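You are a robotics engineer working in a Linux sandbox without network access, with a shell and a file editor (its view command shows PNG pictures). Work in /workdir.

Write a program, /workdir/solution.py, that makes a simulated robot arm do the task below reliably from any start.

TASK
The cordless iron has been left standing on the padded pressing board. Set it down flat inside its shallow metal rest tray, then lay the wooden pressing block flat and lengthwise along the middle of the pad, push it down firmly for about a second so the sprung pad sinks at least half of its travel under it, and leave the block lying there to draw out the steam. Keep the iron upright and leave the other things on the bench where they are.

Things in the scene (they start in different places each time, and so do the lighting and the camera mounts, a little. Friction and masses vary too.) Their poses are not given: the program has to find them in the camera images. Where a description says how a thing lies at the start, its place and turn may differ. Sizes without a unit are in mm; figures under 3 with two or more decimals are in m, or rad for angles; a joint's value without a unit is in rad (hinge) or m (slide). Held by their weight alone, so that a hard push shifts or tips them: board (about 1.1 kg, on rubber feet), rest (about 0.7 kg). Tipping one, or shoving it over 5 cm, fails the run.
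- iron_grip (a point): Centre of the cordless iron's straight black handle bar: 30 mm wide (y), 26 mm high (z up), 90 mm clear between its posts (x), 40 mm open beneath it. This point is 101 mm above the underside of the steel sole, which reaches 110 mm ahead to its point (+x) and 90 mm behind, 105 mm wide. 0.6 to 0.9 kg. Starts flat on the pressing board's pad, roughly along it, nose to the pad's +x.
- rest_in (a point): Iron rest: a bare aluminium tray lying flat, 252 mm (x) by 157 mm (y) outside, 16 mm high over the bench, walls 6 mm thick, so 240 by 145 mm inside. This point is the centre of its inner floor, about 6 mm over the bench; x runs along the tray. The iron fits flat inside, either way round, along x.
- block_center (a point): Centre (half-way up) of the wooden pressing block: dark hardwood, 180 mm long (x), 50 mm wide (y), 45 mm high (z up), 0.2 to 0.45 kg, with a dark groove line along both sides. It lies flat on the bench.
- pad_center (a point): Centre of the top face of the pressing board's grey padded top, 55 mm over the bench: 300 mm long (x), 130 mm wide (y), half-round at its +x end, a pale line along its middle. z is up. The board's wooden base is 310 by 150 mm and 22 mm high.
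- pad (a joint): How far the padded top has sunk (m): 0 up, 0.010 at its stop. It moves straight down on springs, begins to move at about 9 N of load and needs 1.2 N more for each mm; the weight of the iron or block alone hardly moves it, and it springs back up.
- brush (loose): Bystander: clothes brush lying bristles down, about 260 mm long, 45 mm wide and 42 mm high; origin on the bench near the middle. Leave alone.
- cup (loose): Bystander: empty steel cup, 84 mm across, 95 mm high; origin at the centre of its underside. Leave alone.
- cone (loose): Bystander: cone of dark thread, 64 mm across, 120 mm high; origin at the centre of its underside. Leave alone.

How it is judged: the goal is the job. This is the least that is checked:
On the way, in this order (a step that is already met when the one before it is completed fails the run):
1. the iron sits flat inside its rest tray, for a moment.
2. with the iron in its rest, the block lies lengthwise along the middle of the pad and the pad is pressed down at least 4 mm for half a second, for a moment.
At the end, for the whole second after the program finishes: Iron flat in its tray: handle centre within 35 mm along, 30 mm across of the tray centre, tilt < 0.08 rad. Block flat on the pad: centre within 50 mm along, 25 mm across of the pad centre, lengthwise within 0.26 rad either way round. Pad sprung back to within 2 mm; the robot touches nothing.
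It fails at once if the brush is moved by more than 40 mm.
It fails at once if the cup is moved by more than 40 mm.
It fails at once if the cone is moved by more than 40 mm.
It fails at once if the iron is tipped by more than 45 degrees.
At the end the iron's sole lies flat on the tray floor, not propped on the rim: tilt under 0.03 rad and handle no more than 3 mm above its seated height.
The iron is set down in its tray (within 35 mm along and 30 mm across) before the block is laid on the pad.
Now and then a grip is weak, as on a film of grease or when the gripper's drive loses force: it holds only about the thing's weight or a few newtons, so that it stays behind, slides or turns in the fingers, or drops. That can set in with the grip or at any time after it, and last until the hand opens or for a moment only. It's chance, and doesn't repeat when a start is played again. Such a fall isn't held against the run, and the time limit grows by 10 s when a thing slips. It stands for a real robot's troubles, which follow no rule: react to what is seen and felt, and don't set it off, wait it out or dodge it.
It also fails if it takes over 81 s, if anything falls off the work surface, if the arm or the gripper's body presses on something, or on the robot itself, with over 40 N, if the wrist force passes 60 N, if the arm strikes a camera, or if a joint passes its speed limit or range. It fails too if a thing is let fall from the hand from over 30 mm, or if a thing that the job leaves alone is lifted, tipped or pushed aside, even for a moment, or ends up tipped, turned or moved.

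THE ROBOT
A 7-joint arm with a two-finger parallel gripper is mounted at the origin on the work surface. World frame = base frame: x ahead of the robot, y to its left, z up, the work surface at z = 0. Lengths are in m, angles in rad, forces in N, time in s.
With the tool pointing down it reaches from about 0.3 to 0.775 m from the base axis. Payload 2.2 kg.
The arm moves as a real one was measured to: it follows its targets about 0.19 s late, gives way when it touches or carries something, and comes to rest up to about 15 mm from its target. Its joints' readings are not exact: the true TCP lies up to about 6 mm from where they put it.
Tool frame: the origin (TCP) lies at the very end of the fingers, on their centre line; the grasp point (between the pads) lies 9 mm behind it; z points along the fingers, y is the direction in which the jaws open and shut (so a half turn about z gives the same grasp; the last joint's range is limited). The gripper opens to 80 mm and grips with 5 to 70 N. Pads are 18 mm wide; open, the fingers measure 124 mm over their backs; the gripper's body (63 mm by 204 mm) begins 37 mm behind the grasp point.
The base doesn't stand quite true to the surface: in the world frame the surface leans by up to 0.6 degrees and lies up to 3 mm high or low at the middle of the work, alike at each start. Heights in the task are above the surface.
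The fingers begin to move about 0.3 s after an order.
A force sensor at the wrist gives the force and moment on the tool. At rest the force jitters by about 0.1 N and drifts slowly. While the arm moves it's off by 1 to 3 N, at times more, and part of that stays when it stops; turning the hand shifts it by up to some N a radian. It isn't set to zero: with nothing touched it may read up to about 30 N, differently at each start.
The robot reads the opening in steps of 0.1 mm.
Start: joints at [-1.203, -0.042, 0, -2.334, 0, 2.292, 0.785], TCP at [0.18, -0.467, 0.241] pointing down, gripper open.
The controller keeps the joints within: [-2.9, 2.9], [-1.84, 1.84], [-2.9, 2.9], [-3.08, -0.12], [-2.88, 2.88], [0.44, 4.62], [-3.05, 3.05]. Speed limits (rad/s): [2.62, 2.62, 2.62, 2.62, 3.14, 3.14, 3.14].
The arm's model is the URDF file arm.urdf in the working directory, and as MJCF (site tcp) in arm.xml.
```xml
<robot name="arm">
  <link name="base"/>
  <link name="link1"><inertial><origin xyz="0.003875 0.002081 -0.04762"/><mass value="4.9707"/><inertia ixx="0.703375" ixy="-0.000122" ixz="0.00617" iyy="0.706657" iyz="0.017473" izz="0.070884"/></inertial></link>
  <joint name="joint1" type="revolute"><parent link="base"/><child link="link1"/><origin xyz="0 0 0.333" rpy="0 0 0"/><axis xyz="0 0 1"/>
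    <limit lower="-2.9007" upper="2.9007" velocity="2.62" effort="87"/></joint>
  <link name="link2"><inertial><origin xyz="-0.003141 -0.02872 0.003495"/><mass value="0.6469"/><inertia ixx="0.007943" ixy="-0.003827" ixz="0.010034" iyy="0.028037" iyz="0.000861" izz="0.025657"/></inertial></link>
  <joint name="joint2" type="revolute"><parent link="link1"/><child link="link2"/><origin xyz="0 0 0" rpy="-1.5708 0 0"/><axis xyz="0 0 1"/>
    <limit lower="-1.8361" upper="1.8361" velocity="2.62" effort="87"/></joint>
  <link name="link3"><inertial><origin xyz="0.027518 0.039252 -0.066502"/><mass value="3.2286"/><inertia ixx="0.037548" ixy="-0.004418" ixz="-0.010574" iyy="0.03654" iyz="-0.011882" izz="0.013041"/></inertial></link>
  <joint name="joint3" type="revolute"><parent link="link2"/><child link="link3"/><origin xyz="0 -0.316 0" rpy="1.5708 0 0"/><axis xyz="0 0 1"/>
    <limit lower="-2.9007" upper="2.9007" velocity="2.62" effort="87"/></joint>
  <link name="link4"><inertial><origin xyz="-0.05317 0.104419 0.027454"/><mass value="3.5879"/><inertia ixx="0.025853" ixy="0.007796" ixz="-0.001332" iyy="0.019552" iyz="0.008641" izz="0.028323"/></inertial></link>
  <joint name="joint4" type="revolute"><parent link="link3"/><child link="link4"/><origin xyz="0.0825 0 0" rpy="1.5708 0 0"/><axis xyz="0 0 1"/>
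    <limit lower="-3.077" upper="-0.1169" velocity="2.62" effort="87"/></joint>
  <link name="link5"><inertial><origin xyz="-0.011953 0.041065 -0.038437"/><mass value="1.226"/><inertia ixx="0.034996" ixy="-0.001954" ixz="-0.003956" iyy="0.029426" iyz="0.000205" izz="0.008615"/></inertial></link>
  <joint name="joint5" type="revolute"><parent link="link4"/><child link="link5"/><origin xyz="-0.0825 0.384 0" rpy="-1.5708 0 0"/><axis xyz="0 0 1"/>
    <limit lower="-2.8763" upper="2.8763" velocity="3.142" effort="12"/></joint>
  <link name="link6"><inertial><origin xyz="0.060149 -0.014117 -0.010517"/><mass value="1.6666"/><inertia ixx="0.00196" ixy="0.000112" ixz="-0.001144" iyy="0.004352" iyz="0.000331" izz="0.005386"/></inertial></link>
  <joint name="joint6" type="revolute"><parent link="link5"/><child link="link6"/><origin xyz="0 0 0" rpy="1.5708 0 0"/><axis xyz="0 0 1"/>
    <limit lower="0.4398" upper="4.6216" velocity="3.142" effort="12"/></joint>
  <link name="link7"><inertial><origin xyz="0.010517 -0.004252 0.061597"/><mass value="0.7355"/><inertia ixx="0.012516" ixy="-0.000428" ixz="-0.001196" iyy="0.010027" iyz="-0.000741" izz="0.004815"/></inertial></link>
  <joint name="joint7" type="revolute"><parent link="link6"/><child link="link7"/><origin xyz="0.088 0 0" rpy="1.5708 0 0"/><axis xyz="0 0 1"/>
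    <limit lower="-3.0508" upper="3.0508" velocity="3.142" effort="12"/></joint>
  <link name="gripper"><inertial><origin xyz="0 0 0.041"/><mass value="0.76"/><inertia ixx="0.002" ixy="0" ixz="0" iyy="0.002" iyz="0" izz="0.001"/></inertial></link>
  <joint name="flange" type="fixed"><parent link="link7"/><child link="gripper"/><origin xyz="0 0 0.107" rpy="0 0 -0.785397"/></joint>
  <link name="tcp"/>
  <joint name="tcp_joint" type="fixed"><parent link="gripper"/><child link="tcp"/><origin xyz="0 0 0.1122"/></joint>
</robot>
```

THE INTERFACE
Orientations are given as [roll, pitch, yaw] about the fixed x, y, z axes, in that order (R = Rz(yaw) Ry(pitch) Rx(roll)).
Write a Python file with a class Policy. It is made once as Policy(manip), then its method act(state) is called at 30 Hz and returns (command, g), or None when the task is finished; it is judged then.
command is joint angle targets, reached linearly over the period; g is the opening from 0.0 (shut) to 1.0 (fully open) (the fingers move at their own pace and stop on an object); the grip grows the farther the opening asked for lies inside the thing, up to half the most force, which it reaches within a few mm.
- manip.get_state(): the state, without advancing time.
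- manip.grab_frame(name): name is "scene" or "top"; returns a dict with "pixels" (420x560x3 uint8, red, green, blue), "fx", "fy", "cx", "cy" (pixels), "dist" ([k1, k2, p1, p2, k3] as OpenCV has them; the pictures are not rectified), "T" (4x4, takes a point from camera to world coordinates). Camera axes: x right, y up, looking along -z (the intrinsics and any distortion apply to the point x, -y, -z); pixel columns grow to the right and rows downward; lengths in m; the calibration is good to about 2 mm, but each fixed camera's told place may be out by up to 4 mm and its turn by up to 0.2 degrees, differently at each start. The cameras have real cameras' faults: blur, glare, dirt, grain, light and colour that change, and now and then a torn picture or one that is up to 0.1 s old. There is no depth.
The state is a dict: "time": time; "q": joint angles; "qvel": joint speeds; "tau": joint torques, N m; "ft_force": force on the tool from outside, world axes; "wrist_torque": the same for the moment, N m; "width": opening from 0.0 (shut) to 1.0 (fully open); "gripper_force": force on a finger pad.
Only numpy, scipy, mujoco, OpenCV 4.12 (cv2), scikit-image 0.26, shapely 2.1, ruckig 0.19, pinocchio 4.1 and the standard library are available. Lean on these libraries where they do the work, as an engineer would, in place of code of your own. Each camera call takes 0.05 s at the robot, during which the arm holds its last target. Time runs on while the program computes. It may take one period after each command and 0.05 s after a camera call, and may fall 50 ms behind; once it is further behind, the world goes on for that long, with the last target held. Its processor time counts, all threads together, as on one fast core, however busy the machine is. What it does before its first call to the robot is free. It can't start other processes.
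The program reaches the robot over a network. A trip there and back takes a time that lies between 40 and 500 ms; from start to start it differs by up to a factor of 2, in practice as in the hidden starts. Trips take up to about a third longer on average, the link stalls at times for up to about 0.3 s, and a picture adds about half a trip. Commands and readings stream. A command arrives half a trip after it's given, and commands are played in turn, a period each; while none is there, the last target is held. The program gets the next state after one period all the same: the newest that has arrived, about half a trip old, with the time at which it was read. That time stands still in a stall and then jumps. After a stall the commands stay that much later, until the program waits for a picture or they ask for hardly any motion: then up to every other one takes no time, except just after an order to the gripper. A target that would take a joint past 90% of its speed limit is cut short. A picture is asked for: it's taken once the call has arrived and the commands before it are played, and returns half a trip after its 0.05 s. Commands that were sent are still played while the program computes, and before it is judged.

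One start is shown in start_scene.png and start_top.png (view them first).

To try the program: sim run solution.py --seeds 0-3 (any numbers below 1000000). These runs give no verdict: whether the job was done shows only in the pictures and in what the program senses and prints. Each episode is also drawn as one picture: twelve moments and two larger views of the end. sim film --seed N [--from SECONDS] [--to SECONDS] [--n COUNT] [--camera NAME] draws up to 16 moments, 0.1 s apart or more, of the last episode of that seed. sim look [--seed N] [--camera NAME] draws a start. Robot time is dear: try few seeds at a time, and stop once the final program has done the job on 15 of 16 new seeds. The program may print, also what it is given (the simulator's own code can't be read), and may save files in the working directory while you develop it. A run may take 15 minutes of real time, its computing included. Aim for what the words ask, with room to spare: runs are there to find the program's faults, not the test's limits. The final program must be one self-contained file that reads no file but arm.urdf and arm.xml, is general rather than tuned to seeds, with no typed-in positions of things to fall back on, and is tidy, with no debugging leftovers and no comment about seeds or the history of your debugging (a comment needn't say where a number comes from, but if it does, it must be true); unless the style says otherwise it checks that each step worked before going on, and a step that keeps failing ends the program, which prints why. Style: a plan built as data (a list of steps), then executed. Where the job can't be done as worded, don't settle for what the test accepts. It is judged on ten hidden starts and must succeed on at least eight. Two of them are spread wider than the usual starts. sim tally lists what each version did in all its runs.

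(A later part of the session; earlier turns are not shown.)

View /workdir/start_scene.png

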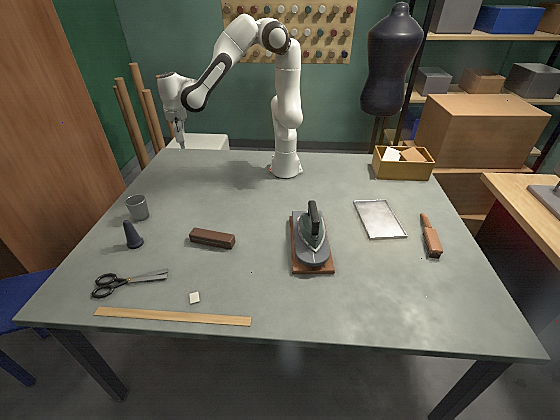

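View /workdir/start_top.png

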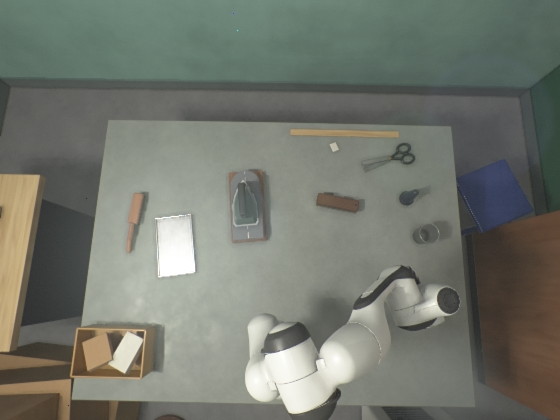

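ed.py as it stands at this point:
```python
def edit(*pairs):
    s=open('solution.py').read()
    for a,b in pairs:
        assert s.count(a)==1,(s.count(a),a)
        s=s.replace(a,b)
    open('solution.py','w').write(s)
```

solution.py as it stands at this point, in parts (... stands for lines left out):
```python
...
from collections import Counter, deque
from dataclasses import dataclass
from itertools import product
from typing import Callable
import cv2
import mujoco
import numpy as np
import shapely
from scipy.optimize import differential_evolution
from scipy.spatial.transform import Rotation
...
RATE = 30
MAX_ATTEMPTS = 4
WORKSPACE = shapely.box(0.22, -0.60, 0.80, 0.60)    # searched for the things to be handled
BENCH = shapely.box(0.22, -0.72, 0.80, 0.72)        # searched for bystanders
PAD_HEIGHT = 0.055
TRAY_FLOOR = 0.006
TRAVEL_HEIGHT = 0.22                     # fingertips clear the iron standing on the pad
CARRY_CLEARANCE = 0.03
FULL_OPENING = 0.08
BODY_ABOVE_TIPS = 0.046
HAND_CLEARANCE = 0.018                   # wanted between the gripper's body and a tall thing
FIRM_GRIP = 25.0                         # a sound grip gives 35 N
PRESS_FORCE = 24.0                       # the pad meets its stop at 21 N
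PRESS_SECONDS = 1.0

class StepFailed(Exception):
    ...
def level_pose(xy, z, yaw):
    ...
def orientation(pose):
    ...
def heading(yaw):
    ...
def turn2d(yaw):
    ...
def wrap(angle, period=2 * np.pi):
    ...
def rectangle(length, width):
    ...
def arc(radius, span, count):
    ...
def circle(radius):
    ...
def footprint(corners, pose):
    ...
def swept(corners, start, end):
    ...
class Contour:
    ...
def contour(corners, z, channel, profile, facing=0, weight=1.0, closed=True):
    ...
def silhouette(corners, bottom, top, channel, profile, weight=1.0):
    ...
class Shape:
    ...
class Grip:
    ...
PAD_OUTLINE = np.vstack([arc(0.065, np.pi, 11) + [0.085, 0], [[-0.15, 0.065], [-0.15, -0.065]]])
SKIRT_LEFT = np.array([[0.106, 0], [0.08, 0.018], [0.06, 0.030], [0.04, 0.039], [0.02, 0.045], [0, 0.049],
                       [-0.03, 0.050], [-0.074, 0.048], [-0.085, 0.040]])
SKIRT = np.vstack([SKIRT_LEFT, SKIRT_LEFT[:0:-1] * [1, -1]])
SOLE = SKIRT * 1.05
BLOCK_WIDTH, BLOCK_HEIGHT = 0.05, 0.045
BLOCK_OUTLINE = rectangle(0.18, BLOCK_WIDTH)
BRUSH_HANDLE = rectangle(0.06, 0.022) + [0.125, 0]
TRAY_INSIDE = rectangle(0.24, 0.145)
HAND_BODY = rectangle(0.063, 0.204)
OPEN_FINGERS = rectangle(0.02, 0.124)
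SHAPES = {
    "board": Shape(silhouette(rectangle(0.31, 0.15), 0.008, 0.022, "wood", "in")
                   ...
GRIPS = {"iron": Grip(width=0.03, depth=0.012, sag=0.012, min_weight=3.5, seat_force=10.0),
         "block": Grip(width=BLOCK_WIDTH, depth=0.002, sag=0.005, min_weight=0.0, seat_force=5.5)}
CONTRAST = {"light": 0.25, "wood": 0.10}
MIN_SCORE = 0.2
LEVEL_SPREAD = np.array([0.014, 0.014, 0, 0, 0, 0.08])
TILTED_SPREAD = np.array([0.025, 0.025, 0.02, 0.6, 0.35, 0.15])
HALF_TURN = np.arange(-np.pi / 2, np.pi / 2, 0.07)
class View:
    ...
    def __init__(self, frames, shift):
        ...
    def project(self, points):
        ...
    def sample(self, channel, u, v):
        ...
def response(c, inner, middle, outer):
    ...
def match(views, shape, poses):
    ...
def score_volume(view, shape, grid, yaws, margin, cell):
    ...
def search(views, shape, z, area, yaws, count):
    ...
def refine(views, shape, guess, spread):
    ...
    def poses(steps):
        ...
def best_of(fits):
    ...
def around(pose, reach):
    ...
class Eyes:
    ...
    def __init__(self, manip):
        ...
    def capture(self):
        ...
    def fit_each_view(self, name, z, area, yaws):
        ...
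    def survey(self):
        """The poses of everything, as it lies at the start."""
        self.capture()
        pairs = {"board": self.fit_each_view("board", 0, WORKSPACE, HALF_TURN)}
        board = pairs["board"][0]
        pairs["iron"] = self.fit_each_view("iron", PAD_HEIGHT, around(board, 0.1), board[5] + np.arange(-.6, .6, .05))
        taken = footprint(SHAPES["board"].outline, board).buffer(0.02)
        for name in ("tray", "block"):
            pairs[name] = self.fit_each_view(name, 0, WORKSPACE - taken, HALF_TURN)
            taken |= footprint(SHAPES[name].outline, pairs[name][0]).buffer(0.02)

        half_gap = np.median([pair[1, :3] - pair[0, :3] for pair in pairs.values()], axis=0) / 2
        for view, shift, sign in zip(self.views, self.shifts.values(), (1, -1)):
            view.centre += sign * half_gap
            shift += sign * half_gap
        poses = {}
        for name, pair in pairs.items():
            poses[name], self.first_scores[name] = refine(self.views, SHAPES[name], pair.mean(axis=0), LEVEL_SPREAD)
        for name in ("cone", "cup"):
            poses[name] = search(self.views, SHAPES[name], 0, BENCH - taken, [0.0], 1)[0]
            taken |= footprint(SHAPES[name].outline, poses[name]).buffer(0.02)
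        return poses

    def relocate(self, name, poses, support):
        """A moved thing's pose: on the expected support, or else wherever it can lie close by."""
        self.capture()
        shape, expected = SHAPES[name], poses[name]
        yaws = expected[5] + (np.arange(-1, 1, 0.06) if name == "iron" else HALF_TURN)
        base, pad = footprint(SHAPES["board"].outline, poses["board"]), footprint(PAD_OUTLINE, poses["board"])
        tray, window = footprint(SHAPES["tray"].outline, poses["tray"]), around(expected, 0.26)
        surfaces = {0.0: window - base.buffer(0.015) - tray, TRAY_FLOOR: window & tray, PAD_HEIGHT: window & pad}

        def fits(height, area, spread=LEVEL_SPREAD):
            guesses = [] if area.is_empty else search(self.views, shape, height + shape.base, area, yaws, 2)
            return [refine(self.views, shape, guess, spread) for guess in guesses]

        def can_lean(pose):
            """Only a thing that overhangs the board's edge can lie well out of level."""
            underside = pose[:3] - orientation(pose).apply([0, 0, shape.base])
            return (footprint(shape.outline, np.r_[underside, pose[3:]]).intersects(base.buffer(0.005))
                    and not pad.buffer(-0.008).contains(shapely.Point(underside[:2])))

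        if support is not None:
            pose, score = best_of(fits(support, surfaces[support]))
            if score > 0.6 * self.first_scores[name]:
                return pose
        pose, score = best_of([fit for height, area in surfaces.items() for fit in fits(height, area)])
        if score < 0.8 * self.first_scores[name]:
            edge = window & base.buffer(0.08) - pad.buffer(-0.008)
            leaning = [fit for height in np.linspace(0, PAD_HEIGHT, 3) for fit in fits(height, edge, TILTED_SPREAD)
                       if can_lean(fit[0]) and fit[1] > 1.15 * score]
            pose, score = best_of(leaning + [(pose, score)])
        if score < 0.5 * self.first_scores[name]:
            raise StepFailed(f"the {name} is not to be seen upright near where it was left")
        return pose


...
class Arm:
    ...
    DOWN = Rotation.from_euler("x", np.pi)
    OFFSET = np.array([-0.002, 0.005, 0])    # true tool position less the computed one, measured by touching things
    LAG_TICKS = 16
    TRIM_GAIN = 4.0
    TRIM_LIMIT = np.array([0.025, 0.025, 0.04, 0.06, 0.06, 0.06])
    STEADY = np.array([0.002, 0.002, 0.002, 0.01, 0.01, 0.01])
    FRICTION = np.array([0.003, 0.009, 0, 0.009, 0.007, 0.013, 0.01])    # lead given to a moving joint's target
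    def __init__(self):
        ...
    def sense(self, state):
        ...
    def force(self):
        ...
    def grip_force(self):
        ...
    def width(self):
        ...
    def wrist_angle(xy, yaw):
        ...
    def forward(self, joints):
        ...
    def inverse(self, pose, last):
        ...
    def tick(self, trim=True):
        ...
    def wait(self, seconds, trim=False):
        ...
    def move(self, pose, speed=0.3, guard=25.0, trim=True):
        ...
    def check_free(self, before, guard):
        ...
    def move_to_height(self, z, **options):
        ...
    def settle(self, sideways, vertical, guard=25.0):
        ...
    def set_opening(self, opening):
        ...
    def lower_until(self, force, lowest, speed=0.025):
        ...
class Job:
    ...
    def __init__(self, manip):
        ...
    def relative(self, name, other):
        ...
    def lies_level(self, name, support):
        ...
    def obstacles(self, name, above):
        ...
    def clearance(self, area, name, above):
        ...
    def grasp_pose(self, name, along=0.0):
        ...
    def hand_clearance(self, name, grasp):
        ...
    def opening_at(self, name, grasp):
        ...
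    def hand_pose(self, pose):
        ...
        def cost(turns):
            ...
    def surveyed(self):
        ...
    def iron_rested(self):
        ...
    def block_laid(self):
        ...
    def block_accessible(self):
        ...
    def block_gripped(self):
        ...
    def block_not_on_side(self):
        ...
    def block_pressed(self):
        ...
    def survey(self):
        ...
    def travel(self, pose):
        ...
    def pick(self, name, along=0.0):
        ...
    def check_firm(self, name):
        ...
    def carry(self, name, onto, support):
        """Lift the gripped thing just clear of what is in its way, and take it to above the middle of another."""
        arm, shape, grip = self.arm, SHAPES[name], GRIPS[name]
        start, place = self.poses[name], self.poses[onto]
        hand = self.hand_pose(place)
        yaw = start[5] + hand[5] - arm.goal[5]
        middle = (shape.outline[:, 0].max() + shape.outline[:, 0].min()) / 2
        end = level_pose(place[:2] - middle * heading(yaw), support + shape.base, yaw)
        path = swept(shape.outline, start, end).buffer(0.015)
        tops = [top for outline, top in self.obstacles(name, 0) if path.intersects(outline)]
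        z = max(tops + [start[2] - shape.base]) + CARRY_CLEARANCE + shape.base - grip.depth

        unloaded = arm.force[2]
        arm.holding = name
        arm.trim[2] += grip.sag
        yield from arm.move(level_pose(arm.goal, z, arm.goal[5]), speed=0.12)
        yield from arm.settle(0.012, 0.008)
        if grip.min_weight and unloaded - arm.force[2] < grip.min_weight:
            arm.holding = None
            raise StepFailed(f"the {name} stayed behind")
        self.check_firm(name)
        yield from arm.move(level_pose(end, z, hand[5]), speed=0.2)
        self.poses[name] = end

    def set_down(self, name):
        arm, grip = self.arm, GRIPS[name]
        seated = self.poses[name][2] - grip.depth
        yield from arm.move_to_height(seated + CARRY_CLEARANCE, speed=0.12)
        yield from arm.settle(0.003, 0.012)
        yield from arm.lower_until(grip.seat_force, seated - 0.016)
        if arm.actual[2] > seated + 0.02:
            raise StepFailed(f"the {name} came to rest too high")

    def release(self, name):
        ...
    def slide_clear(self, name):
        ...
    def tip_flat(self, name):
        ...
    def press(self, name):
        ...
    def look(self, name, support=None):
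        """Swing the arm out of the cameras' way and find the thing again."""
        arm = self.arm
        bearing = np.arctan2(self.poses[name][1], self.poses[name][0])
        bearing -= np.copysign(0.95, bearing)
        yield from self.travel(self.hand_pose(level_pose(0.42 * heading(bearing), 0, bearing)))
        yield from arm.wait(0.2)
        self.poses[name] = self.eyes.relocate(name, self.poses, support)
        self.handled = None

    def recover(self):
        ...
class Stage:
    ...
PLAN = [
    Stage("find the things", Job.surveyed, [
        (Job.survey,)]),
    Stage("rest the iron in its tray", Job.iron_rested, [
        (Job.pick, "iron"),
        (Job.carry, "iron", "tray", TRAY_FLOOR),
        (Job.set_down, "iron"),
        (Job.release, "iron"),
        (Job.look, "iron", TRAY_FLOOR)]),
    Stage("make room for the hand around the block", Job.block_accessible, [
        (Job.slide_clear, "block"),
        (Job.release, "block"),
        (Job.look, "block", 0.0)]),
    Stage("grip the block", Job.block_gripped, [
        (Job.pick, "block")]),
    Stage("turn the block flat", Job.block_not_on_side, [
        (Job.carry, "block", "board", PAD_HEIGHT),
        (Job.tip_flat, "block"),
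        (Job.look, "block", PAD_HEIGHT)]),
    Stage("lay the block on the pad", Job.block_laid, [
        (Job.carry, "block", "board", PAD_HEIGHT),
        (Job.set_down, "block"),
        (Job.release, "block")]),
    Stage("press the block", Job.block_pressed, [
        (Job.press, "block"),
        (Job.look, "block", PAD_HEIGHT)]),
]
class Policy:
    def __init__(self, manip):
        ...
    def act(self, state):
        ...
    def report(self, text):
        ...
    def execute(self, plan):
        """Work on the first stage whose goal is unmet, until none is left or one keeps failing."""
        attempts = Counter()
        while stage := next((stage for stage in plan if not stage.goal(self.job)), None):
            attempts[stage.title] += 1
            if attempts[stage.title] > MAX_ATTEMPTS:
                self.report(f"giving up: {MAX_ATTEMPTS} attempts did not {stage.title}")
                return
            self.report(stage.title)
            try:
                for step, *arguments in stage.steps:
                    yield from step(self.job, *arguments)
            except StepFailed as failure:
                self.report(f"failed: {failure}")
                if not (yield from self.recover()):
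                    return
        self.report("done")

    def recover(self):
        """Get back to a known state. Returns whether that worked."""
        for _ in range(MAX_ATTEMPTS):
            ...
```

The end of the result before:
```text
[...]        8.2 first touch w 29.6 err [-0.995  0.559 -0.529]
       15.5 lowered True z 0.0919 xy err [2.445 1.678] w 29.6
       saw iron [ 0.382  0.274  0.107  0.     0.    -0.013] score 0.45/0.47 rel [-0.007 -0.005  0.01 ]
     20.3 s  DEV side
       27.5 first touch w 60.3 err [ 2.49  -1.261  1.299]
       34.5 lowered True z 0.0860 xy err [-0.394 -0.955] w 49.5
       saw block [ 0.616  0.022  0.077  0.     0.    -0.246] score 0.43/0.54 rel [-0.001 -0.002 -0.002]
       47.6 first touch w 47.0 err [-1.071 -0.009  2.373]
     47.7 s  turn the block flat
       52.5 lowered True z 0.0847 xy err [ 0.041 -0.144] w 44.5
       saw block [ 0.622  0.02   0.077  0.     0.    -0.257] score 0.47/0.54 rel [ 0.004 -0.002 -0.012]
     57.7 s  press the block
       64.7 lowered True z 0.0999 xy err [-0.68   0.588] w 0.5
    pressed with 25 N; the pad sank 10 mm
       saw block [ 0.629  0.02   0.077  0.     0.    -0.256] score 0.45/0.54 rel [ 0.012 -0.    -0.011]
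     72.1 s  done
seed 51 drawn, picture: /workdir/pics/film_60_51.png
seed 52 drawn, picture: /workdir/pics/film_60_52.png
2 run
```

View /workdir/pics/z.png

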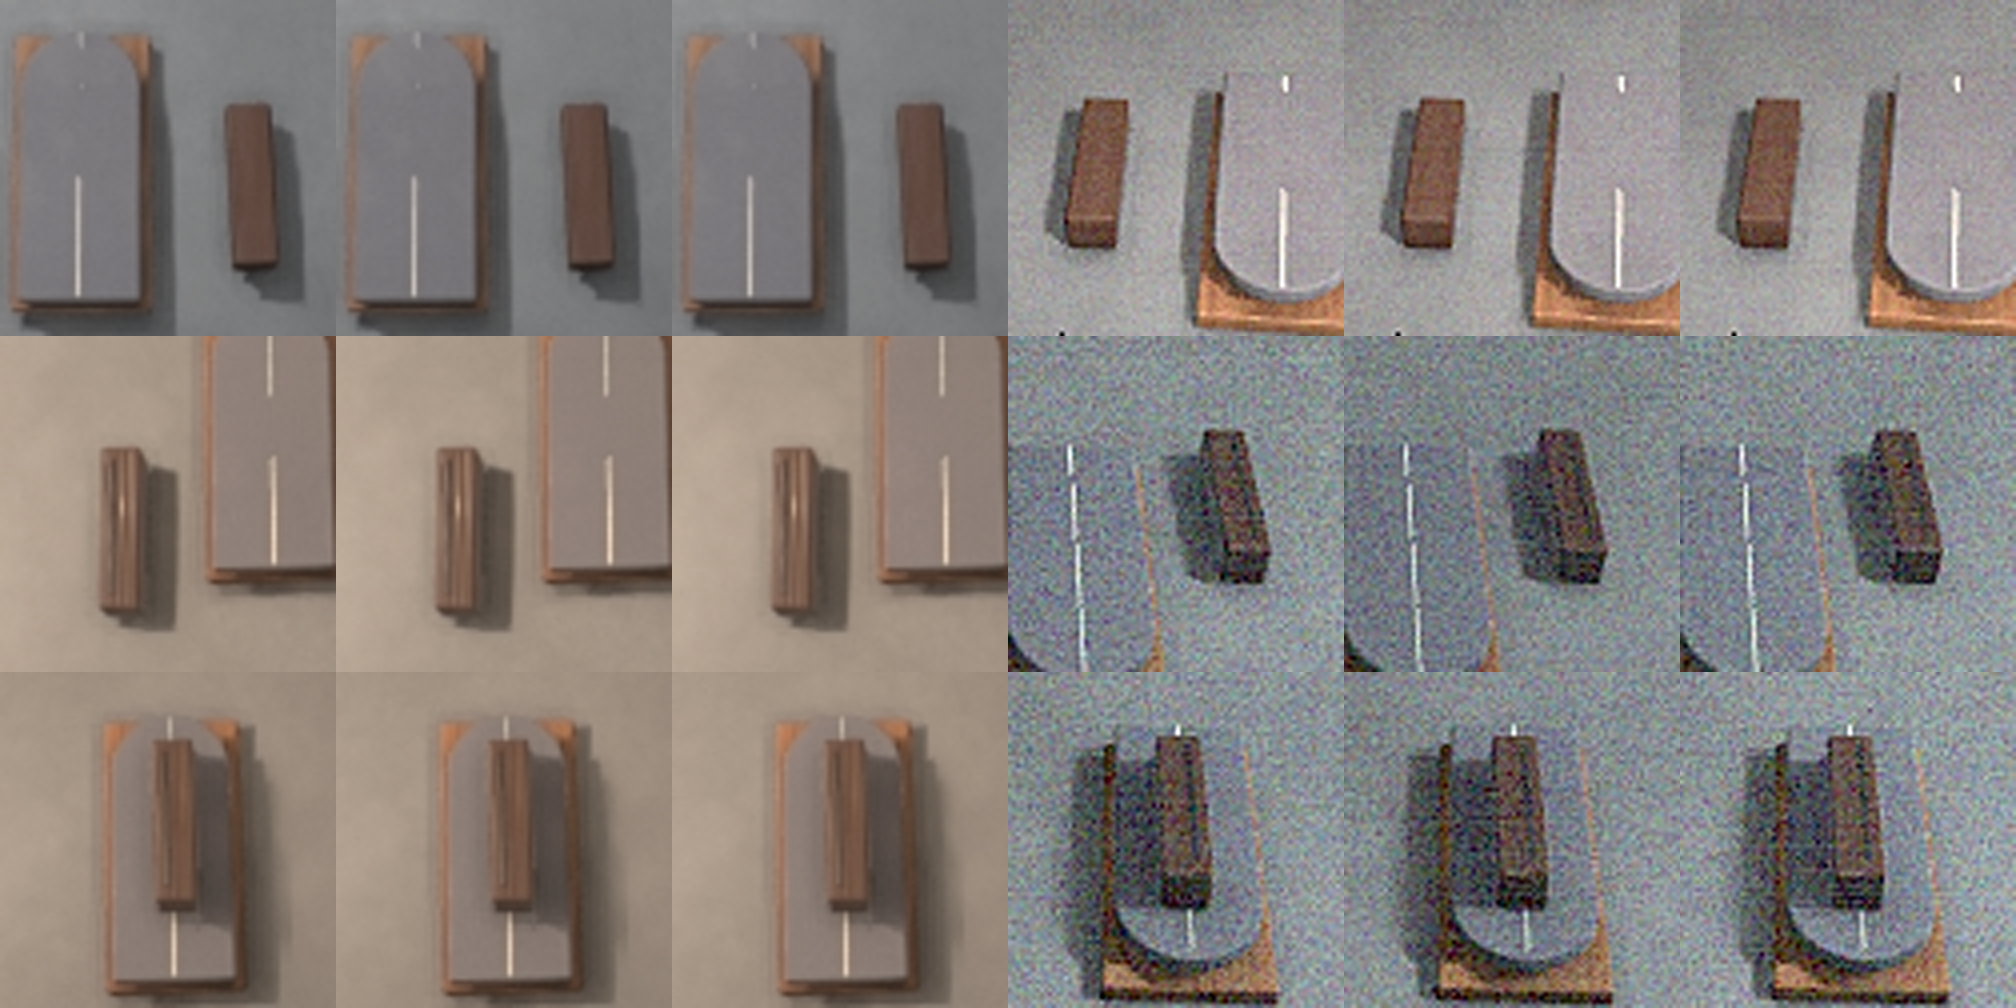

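```bash
cd /workdir; python3 - <<'E'
from ed import edit
edit(('''        self.capture()
        shape, expected''','''        shape, expected'''),
('''    def relocate(self''','''    def recheck(self, name, pose):
        """The pose of a thing that a fall may have nudged; the old one if it is too hidden to tell."""
        moved, score = refine(self.views, SHAPES[name], pose, LEVEL_SPREAD)
        return moved if score > 0.75 * self.first_scores[name] else pose

    def relocate(self'''),
('''        self.poses[name] = self.eyes.relocate(''','''        self.eyes.capture()
        if support is None:
            for other in ("board", "tray"):
                self.poses[other] = self.eyes.recheck(other, self.poses[other])
        self.poses[name] = self.eyes.relocate('''),
('''and find the thing again."""''','''and find the thing again; support is None after a mishap."""'''),
('CARRY_CLEARANCE = 0.03\n','CARRY_CLEARANCE = 0.035\n'),
('seated + CARRY_CLEARANCE,','seated + 0.028,'),
('hand[5]), speed=0.2)','hand[5]), speed=0.2, guard=16.0)'),
('''        self.report("done")
''','''        self.report("done")
        for name, other in (("iron", "tray"), ("block", "board")):
            along, across, turn = self.job.relative(name, other)
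            print(f"{name} on {other}: {1000 * along:.0f} mm along, {1000 * across:.0f} mm across, {turn:.2f} rad")
'''),
)
E
cat > fake.py <<'E'

def _fake(self):
    b=self.poses['block']; n=heading(b[5]+np.pi/2); n=n*np.sign(n@(b-self.poses['board'])[:2])
    self.poses['cup']=level_pose(b[:2]+.135*n+.01*heading(b[5]),0,0); print('clearance',self.hand_clearance('block',self.grasp_pose('block')))
    yield from self.arm.tick()
PLAN[0].steps.append((_fake,))
E
cat solution.py hook.py fake.py > dev.py; sim run dev.py --seeds 53; sed -n '/^class Job/,$p' solution.py; awk 'length>120' solution.py
```

```text
seed 53: ran (71.6 s, 1.66 s of it while the program computed)
  peaks (forces smoothed over 0.04 s; joint_speed as a share of its limit): {'wrist_N': 25.79, 'joint_speed': 0.43}
  printed:
    TAG 220352176_27382
      0.0 s  find the things
    clearance 0.0
    board[0.526 0.061 0.211] iron[0.483 0.053 0.258] tray[ 0.401 -0.231 -0.156] block[0.54  0.348 0.899] cone[ 0.62 -0.55  0.  ] cup[0.441 0.44  0.   ]
      1.8 s  rest the iron in its tray
       7.7 first touch w 32.2 err [-1.397  0.664 -1.424]
      8.5 s  failed: the iron slipped out of the fingers
       saw iron [0.484 0.051 0.156 0.    0.    0.262] score 0.46/0.49 rel [0.036 0.292 0.425]
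     11.8 s  rest the iron in its tray
       18.3 first touch w 35.5 err [-1.122 -0.721 -1.333]
       25.5 lowered True z 0.0922 xy err [ 1.007 -0.767] w 29.6
       saw iron [ 0.398 -0.23   0.107  0.     0.    -0.167] score 0.34/0.49 rel [-0.003 -0.001 -0.004]
     30.4 s  make room for the hand around the block
       37.6 first touch w 50.4 err [2.084 1.16  0.516]
       saw block [0.566 0.317 0.022 0.    0.    0.875] score 0.62/0.60 rel [0.095 0.241 0.659]
     43.9 s  grip the block
       51.2 first touch w 49.6 err [2.944 1.863 2.308]
     51.4 s  lay the block on the pad
       57.6 lowered True z 0.0773 xy err [ 2.897 -0.176] w 49.6
     59.1 s  press the block
       62.6 lowered True z 0.0989 xy err [-2.925 -0.318] w 0.5
    pressed with 24 N; the pad sank 10 mm
       saw block [0.534 0.063 0.077 0.    0.    0.22 ] score 0.49/0.60 rel [ 0.009 -0.     0.005]
     69.4 s  done
    iron on tray: -3 mm along, -1 mm across, -0.00 rad
    block on board: 9 mm along, -0 mm across, 0.00 rad
seed 53 drawn, picture: /workdir/pics/film_61_53.png
1 run
class Job:
    """What is known of the bench, the goals that can be checked on it, and the steps of the plan."""

    def __init__(self, manip):
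        self.arm = Arm()
        self.eyes = Eyes(manip)
        self.poses = {}
        self.handled = None    # the thing that may have moved since it was last seen
        self.in_hand = False   # whether it was last known to be between the fingers
        self.pressed = False

    # What is known

    def relative(self, name, other):
        """A thing's place along and across another, and its turn against it either way round."""
        pose, frame = self.poses[name], self.poses[other]
        return (*(pose[:2] - frame[:2]) @ turn2d(frame[5]), wrap(pose[5] - frame[5], np.pi))

    def lies_level(self, name, support):
        pose = self.poses[name]
        return abs(pose[2] - SHAPES[name].base - support) < 0.008 and np.abs(pose[3:5]).max() < 0.06

    def obstacles(self, name, above):
        """Footprint and top of each thing but the named one that reaches above a height."""
        return [(footprint(SHAPES[other].outline, pose), pose[2] + SHAPES[other].top)
                for other, pose in self.poses.items() if other != name and pose[2] + SHAPES[other].top > above]

    def clearance(self, area, name, above):
        return min((area.distance(outline) for outline, _ in self.obstacles(name, above)), default=np.inf)

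    def grasp_pose(self, name, along=0.0):
        pose = self.poses[name]
        return np.r_[pose[:3] + orientation(pose).apply([along, 0, -GRIPS[name].depth]), pose[3:]]

    def hand_clearance(self, name, grasp):
        return self.clearance(footprint(HAND_BODY, grasp), name, grasp[2] + BODY_ABOVE_TIPS - 0.008)

    def opening_at(self, name, grasp):
        """Wide open, unless the backs of the fingers would meet a neighbour."""
        room = self.clearance(footprint(OPEN_FINGERS, grasp), name, grasp[2] + 0.01)
        return FULL_OPENING if room > 0.003 else GRIPS[name].width + 0.02

    def hand_pose(self, pose):
        """Of the poses that give the same grasp, the one that suits the wrist best."""
        def cost(turns):
            yaw = pose[5] + turns * np.pi
            return abs(yaw - self.arm.goal[5]) + 10 * max(abs(self.arm.wrist_angle(pose, yaw)) - 1.9, 0)

        turns = min(range(-4, 5), key=cost)
        return np.r_[pose[:3], pose[3:5] * (-1) ** turns, pose[5] + turns * np.pi]

    # Goals

    def surveyed(self):
        return bool(self.poses)

    def iron_rested(self):
        inside = footprint(TRAY_INSIDE, self.poses["tray"]).buffer(-0.003)
        return self.lies_level("iron", TRAY_FLOOR) and inside.contains(footprint(SOLE, self.poses["iron"]))

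    def block_laid(self):
        along, across, turn = np.abs(self.relative("block", "board"))
        return self.lies_level("block", PAD_HEIGHT) and along < 0.03 and across < 0.018 and turn < 0.13

    def block_accessible(self):
        return self.block_laid() or self.hand_clearance("block", self.grasp_pose("block")) >= HAND_CLEARANCE

    def block_gripped(self):
        return self.in_hand or self.block_laid()

    def block_not_on_side(self):
        return not (self.in_hand and self.arm.width < (BLOCK_WIDTH + BLOCK_HEIGHT) / 2)

    def block_pressed(self):
        return self.pressed

    # Steps

    def survey(self):
        yield from self.arm.tick()
        self.poses = self.eyes.survey()

    def travel(self, pose):
        """Go over the top of everything to above a pose."""
        arm = self.arm
        if arm.goal[2] < TRAVEL_HEIGHT - 0.001:
            yield from arm.move_to_height(TRAVEL_HEIGHT)
        yield from arm.move(np.r_[pose[:2], TRAVEL_HEIGHT, pose[3:]])

    def pick(self, name, along=0.0):
        arm, grip = self.arm, GRIPS[name]
        grasp = self.hand_pose(self.grasp_pose(name, along))
        arm.opening = self.opening_at(name, grasp)
        hover = np.r_[grasp[:3] + orientation(grasp).apply([0, 0, 0.05]), grasp[3:]]
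        yield from self.travel(hover)
        yield from arm.move(hover, speed=0.2)
        yield from arm.settle(0.003, 0.01)
        self.handled, self.pressed = name, False
        yield from arm.move(grasp, speed=0.05, guard=10.0)
        yield from arm.settle(0.0025, 0.003, guard=10.0)
        self.in_hand = True
        yield from arm.set_opening(0.0)
        if abs(arm.width - grip.width) > 0.008:
            raise StepFailed(f"the fingers closed to {1000 * arm.width:.0f} mm, which is not the {name}")
        self.check_firm(name)

    def check_firm(self, name):
        if self.arm.grip_force < FIRM_GRIP:
            raise StepFailed(f"the grip on the {name} is weak")

    def carry(self, name, onto, support):
        """Lift the gripped thing just clear of what is in its way, and take it to above the middle of another."""
        arm, shape, grip = self.arm, SHAPES[name], GRIPS[name]
        start, place = self.poses[name], self.poses[onto]
        hand = self.hand_pose(place)
        yaw = start[5] + hand[5] - arm.goal[5]
        middle = (shape.outline[:, 0].max() + shape.outline[:, 0].min()) / 2
        end = level_pose(place[:2] - middle * heading(yaw), support + shape.base, yaw)
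        path = swept(shape.outline, start, end).buffer(0.015)
        tops = [top for outline, top in self.obstacles(name, 0) if path.intersects(outline)]
        z = max(tops + [start[2] - shape.base]) + CARRY_CLEARANCE + shape.base - grip.depth

        unloaded = arm.force[2]
        arm.holding = name
        arm.trim[2] += grip.sag
        yield from arm.move(level_pose(arm.goal, z, arm.goal[5]), speed=0.12)
        yield from arm.settle(0.012, 0.008)
        if grip.min_weight and unloaded - arm.force[2] < grip.min_weight:
            arm.holding = None
            raise StepFailed(f"the {name} stayed behind")
        self.check_firm(name)
        yield from arm.move(level_pose(end, z, hand[5]), speed=0.2, guard=16.0)
        self.poses[name] = end

    def set_down(self, name):
        arm, grip = self.arm, GRIPS[name]
        seated = self.poses[name][2] - grip.depth
        yield from arm.move_to_height(seated + 0.028, speed=0.12)
        yield from arm.settle(0.003, 0.012)
        yield from arm.lower_until(grip.seat_force, seated - 0.016)
        if arm.actual[2] > seated + 0.02:
            raise StepFailed(f"the {name} came to rest too high")

    def release(self, name):
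        """Open the fingers and draw them up clear of the thing."""
        arm = self.arm
        arm.holding, self.in_hand = None, False
        yield from arm.set_opening(self.opening_at(name, arm.actual))
        if arm.width < GRIPS[name].width + 0.01:
            raise StepFailed("the fingers did not open")
        arm.goal[2] += arm.trim[2]
        arm.trim[2] = 0
        yield from arm.move_to_height(arm.actual[2] + SHAPES[name].top + GRIPS[name].depth + 0.025, speed=0.1)

    def slide_clear(self, name):
        """Grip a thing off-centre and slide it along the bench until the hand fits over its middle."""
        start, outline = self.poses[name], SHAPES[name].outline
        along = max(np.linspace(-0.07, 0.07, 15),
                    key=lambda a: min(self.hand_clearance(name, self.grasp_pose(name, a)), HAND_CLEARANCE) - abs(a) / 50)
        grasp, central = self.grasp_pose(name, along), self.grasp_pose(name)
        hand_room = min(self.hand_clearance(name, grasp), HAND_CLEARANCE)
        room = min(self.clearance(footprint(outline, start), name, 0), HAND_CLEARANCE)
        shifts = [level_pose(distance * heading(angle), 0, 0)
                  for distance, angle in product(np.arange(0.02, 0.13, 0.02), np.arange(16) * np.pi / 8)]
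        shift = next((s for s in shifts if self.hand_clearance(name, central + s) > HAND_CLEARANCE + 0.012
                      and all(self.hand_clearance(name, grasp + k * s) >= hand_room for k in (0.2, 0.5, 1))
                      and self.clearance(swept(outline, start, start + s), name, 0) >= 0.95 * room), None)
        if shift is None or hand_room < 0.004:
            raise StepFailed(f"there is no room for the hand around the {name}")
        yield from self.pick(name, along)
        yield from self.arm.move(self.arm.goal + shift, speed=0.06, trim=False)
        yield from self.arm.wait(0.4)
        self.poses[name] = start + shift

    def tip_flat(self, name):
        """Stand a block held on its side on one long edge, past its balance, and let it fall flat on the pad."""
        arm, grip = self.arm, GRIPS[name]
        across = heading(arm.goal[5] + np.pi / 2)
        side = -np.sign(across @ (self.poses["tray"] - self.poses["board"])[:2])
        lean = np.arctan2(BLOCK_HEIGHT, BLOCK_WIDTH) + 0.16
        over_edge = BLOCK_HEIGHT / 2 * np.sin(lean) + (SHAPES[name].base - grip.depth) * np.cos(lean)
        pose = np.r_[arm.goal[:2] - 0.012 * side * across, PAD_HEIGHT + over_edge + 0.022, -side * lean, 0, arm.goal[5]]
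        yield from arm.move(pose, speed=0.2)
        yield from arm.settle(0.004, 0.008)
        yield from arm.lower_until(3.0, PAD_HEIGHT + over_edge - 0.008)
        arm.holding, self.in_hand = None, False
        yield from arm.set_opening(arm.width + 0.01)
        yield from arm.move(np.r_[arm.actual[:3] + orientation(pose).apply([0, 0, 0.06]), pose[3:]], speed=0.06)

    def press(self, name):
        """Push on the middle of the thing with shut fingertips, and check that the pad gave way."""
        arm = self.arm
        top = self.poses[name][2] + SHAPES[name].top
        hover = self.hand_pose(level_pose(self.poses[name], top + 0.022, self.poses[name][5]))
        if np.linalg.norm(hover[:2] - arm.goal[:2]) > 0.02:
            yield from self.travel(hover)
        yield from arm.move(hover, speed=0.2)
        yield from arm.settle(0.006, 0.008)
        yield from arm.set_opening(0.0)
        self.handled = name
        free = arm.force[2]
        if not (yield from arm.lower_until(2.5, top - 0.015)):
            raise StepFailed(f"the {name} is not under the fingers")
        touched, held = arm.actual[2], 0
        for _ in range(6 * RATE):
            force = arm.force[2] - free
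            arm.goal[2] -= np.clip(0.0025 * (PRESS_FORCE - force), 0, 0.03) / RATE
            yield from arm.tick(trim=False)
            held = held + 1 if force > 0.75 * PRESS_FORCE and touched - arm.actual[2] > 0.0055 else 0
            if held >= PRESS_SECONDS * RATE:
                break
        else:
            raise StepFailed("the pad did not sink under the push")
        print(f"pressed with {force:.0f} N; the pad sank {1000 * (touched - arm.actual[2]):.0f} mm")
        yield from arm.move(hover, speed=0.07, guard=2 * PRESS_FORCE, trim=False)
        self.pressed = True

    def look(self, name, support=None):
        """Swing the arm out of the cameras' way and find the thing again; support is None after a mishap."""
        arm = self.arm
        bearing = np.arctan2(self.poses[name][1], self.poses[name][0])
        bearing -= np.copysign(0.95, bearing)
        yield from self.travel(self.hand_pose(level_pose(0.42 * heading(bearing), 0, bearing)))
        yield from arm.wait(0.2)
        self.eyes.capture()
        if support is None:
            for other in ("board", "tray"):
                self.poses[other] = self.eyes.recheck(other, self.poses[other])
        self.poses[name] = self.eyes.relocate(name, self.poses, support)
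        self.handled = None

    def recover(self):
        """After a failed step: put down what is still held, let go, and see where it now lies."""
        arm, name = self.arm, self.handled
        if name is None:
            return
        if self.in_hand:
            self.poses[name][:2] = arm.actual[:2]
            self.poses[name][5] += wrap(arm.actual[5] - self.poses[name][5], np.pi)
        if arm.holding:
            grip = GRIPS[name]
            yield from arm.lower_until(grip.seat_force, SHAPES[name].base - grip.depth - 0.012, speed=0.04)
            arm.holding = None
        yield from arm.wait(0.3)
        if self.in_hand and arm.width > 0.005:
            yield from arm.set_opening(self.opening_at(name, arm.actual))
        self.in_hand = False
        arm.trim[:] = 0
        yield from arm.move_to_height(max(TRAVEL_HEIGHT, arm.goal[2]), speed=0.2, guard=45.0)
        yield from self.look(name)


@dataclass
class Stage:
    title: str
    goal: Callable
    steps: list    # of (step, arguments...)


PLAN = [
    Stage("find the things", Job.surveyed, [
        (Job.survey,)]),
    Stage("rest the iron in its tray", Job.iron_rested, [
        (Job.pick, "iron"),
        (Job.carry, "iron", "tray", TRAY_FLOOR),
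        (Job.set_down, "iron"),
        (Job.release, "iron"),
        (Job.look, "iron", TRAY_FLOOR)]),
    Stage("make room for the hand around the block", Job.block_accessible, [
        (Job.slide_clear, "block"),
        (Job.release, "block"),
        (Job.look, "block", 0.0)]),
    Stage("grip the block", Job.block_gripped, [
        (Job.pick, "block")]),
    Stage("turn the block flat", Job.block_not_on_side, [
        (Job.carry, "block", "board", PAD_HEIGHT),
        (Job.tip_flat, "block"),
        (Job.look, "block", PAD_HEIGHT)]),
    Stage("lay the block on the pad", Job.block_laid, [
        (Job.carry, "block", "board", PAD_HEIGHT),
        (Job.set_down, "block"),
        (Job.release, "block")]),
    Stage("press the block", Job.block_pressed, [
        (Job.press, "block"),
        (Job.look, "block", PAD_HEIGHT)]),
]


class Policy:
    def __init__(self, manip):
        self.job = Job(manip)
        self.commands = self.execute(PLAN)

    def act(self, state):
        self.job.arm.sense(state)
        return next(self.commands, None)

    def report(self, text):
        print(f"{self.job.arm.state['time']:5.1f} s  {text}")

    def execute(self, plan):
        """Work on the first stage whose goal is unmet, until none is left or one keeps failing."""
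        attempts = Counter()
        while stage := next((stage for stage in plan if not stage.goal(self.job)), None):
            attempts[stage.title] += 1
            if attempts[stage.title] > MAX_ATTEMPTS:
                self.report(f"giving up: {MAX_ATTEMPTS} attempts did not {stage.title}")
                return
            self.report(stage.title)
            try:
                for step, *arguments in stage.steps:
                    yield from step(self.job, *arguments)
            except StepFailed as failure:
                self.report(f"failed: {failure}")
                if not (yield from self.recover()):
                    return
        self.report("done")
        for name, other in (("iron", "tray"), ("block", "board")):
            along, across, turn = self.job.relative(name, other)
            print(f"{name} on {other}: {1000 * along:.0f} mm along, {1000 * across:.0f} mm across, {turn:.2f} rad")

    def recover(self):
        """Get back to a known state. Returns whether that worked."""
        for _ in range(MAX_ATTEMPTS):
            try:
                yield from self.job.recover()
                return True
            except StepFailed as failure:
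                self.report(f"failed while recovering: {failure}")
        self.report("giving up, cannot recover")
        return False
                    key=lambda a: min(self.hand_clearance(name, self.grasp_pose(name, a)), HAND_CLEARANCE) - abs(a) / 50)
```

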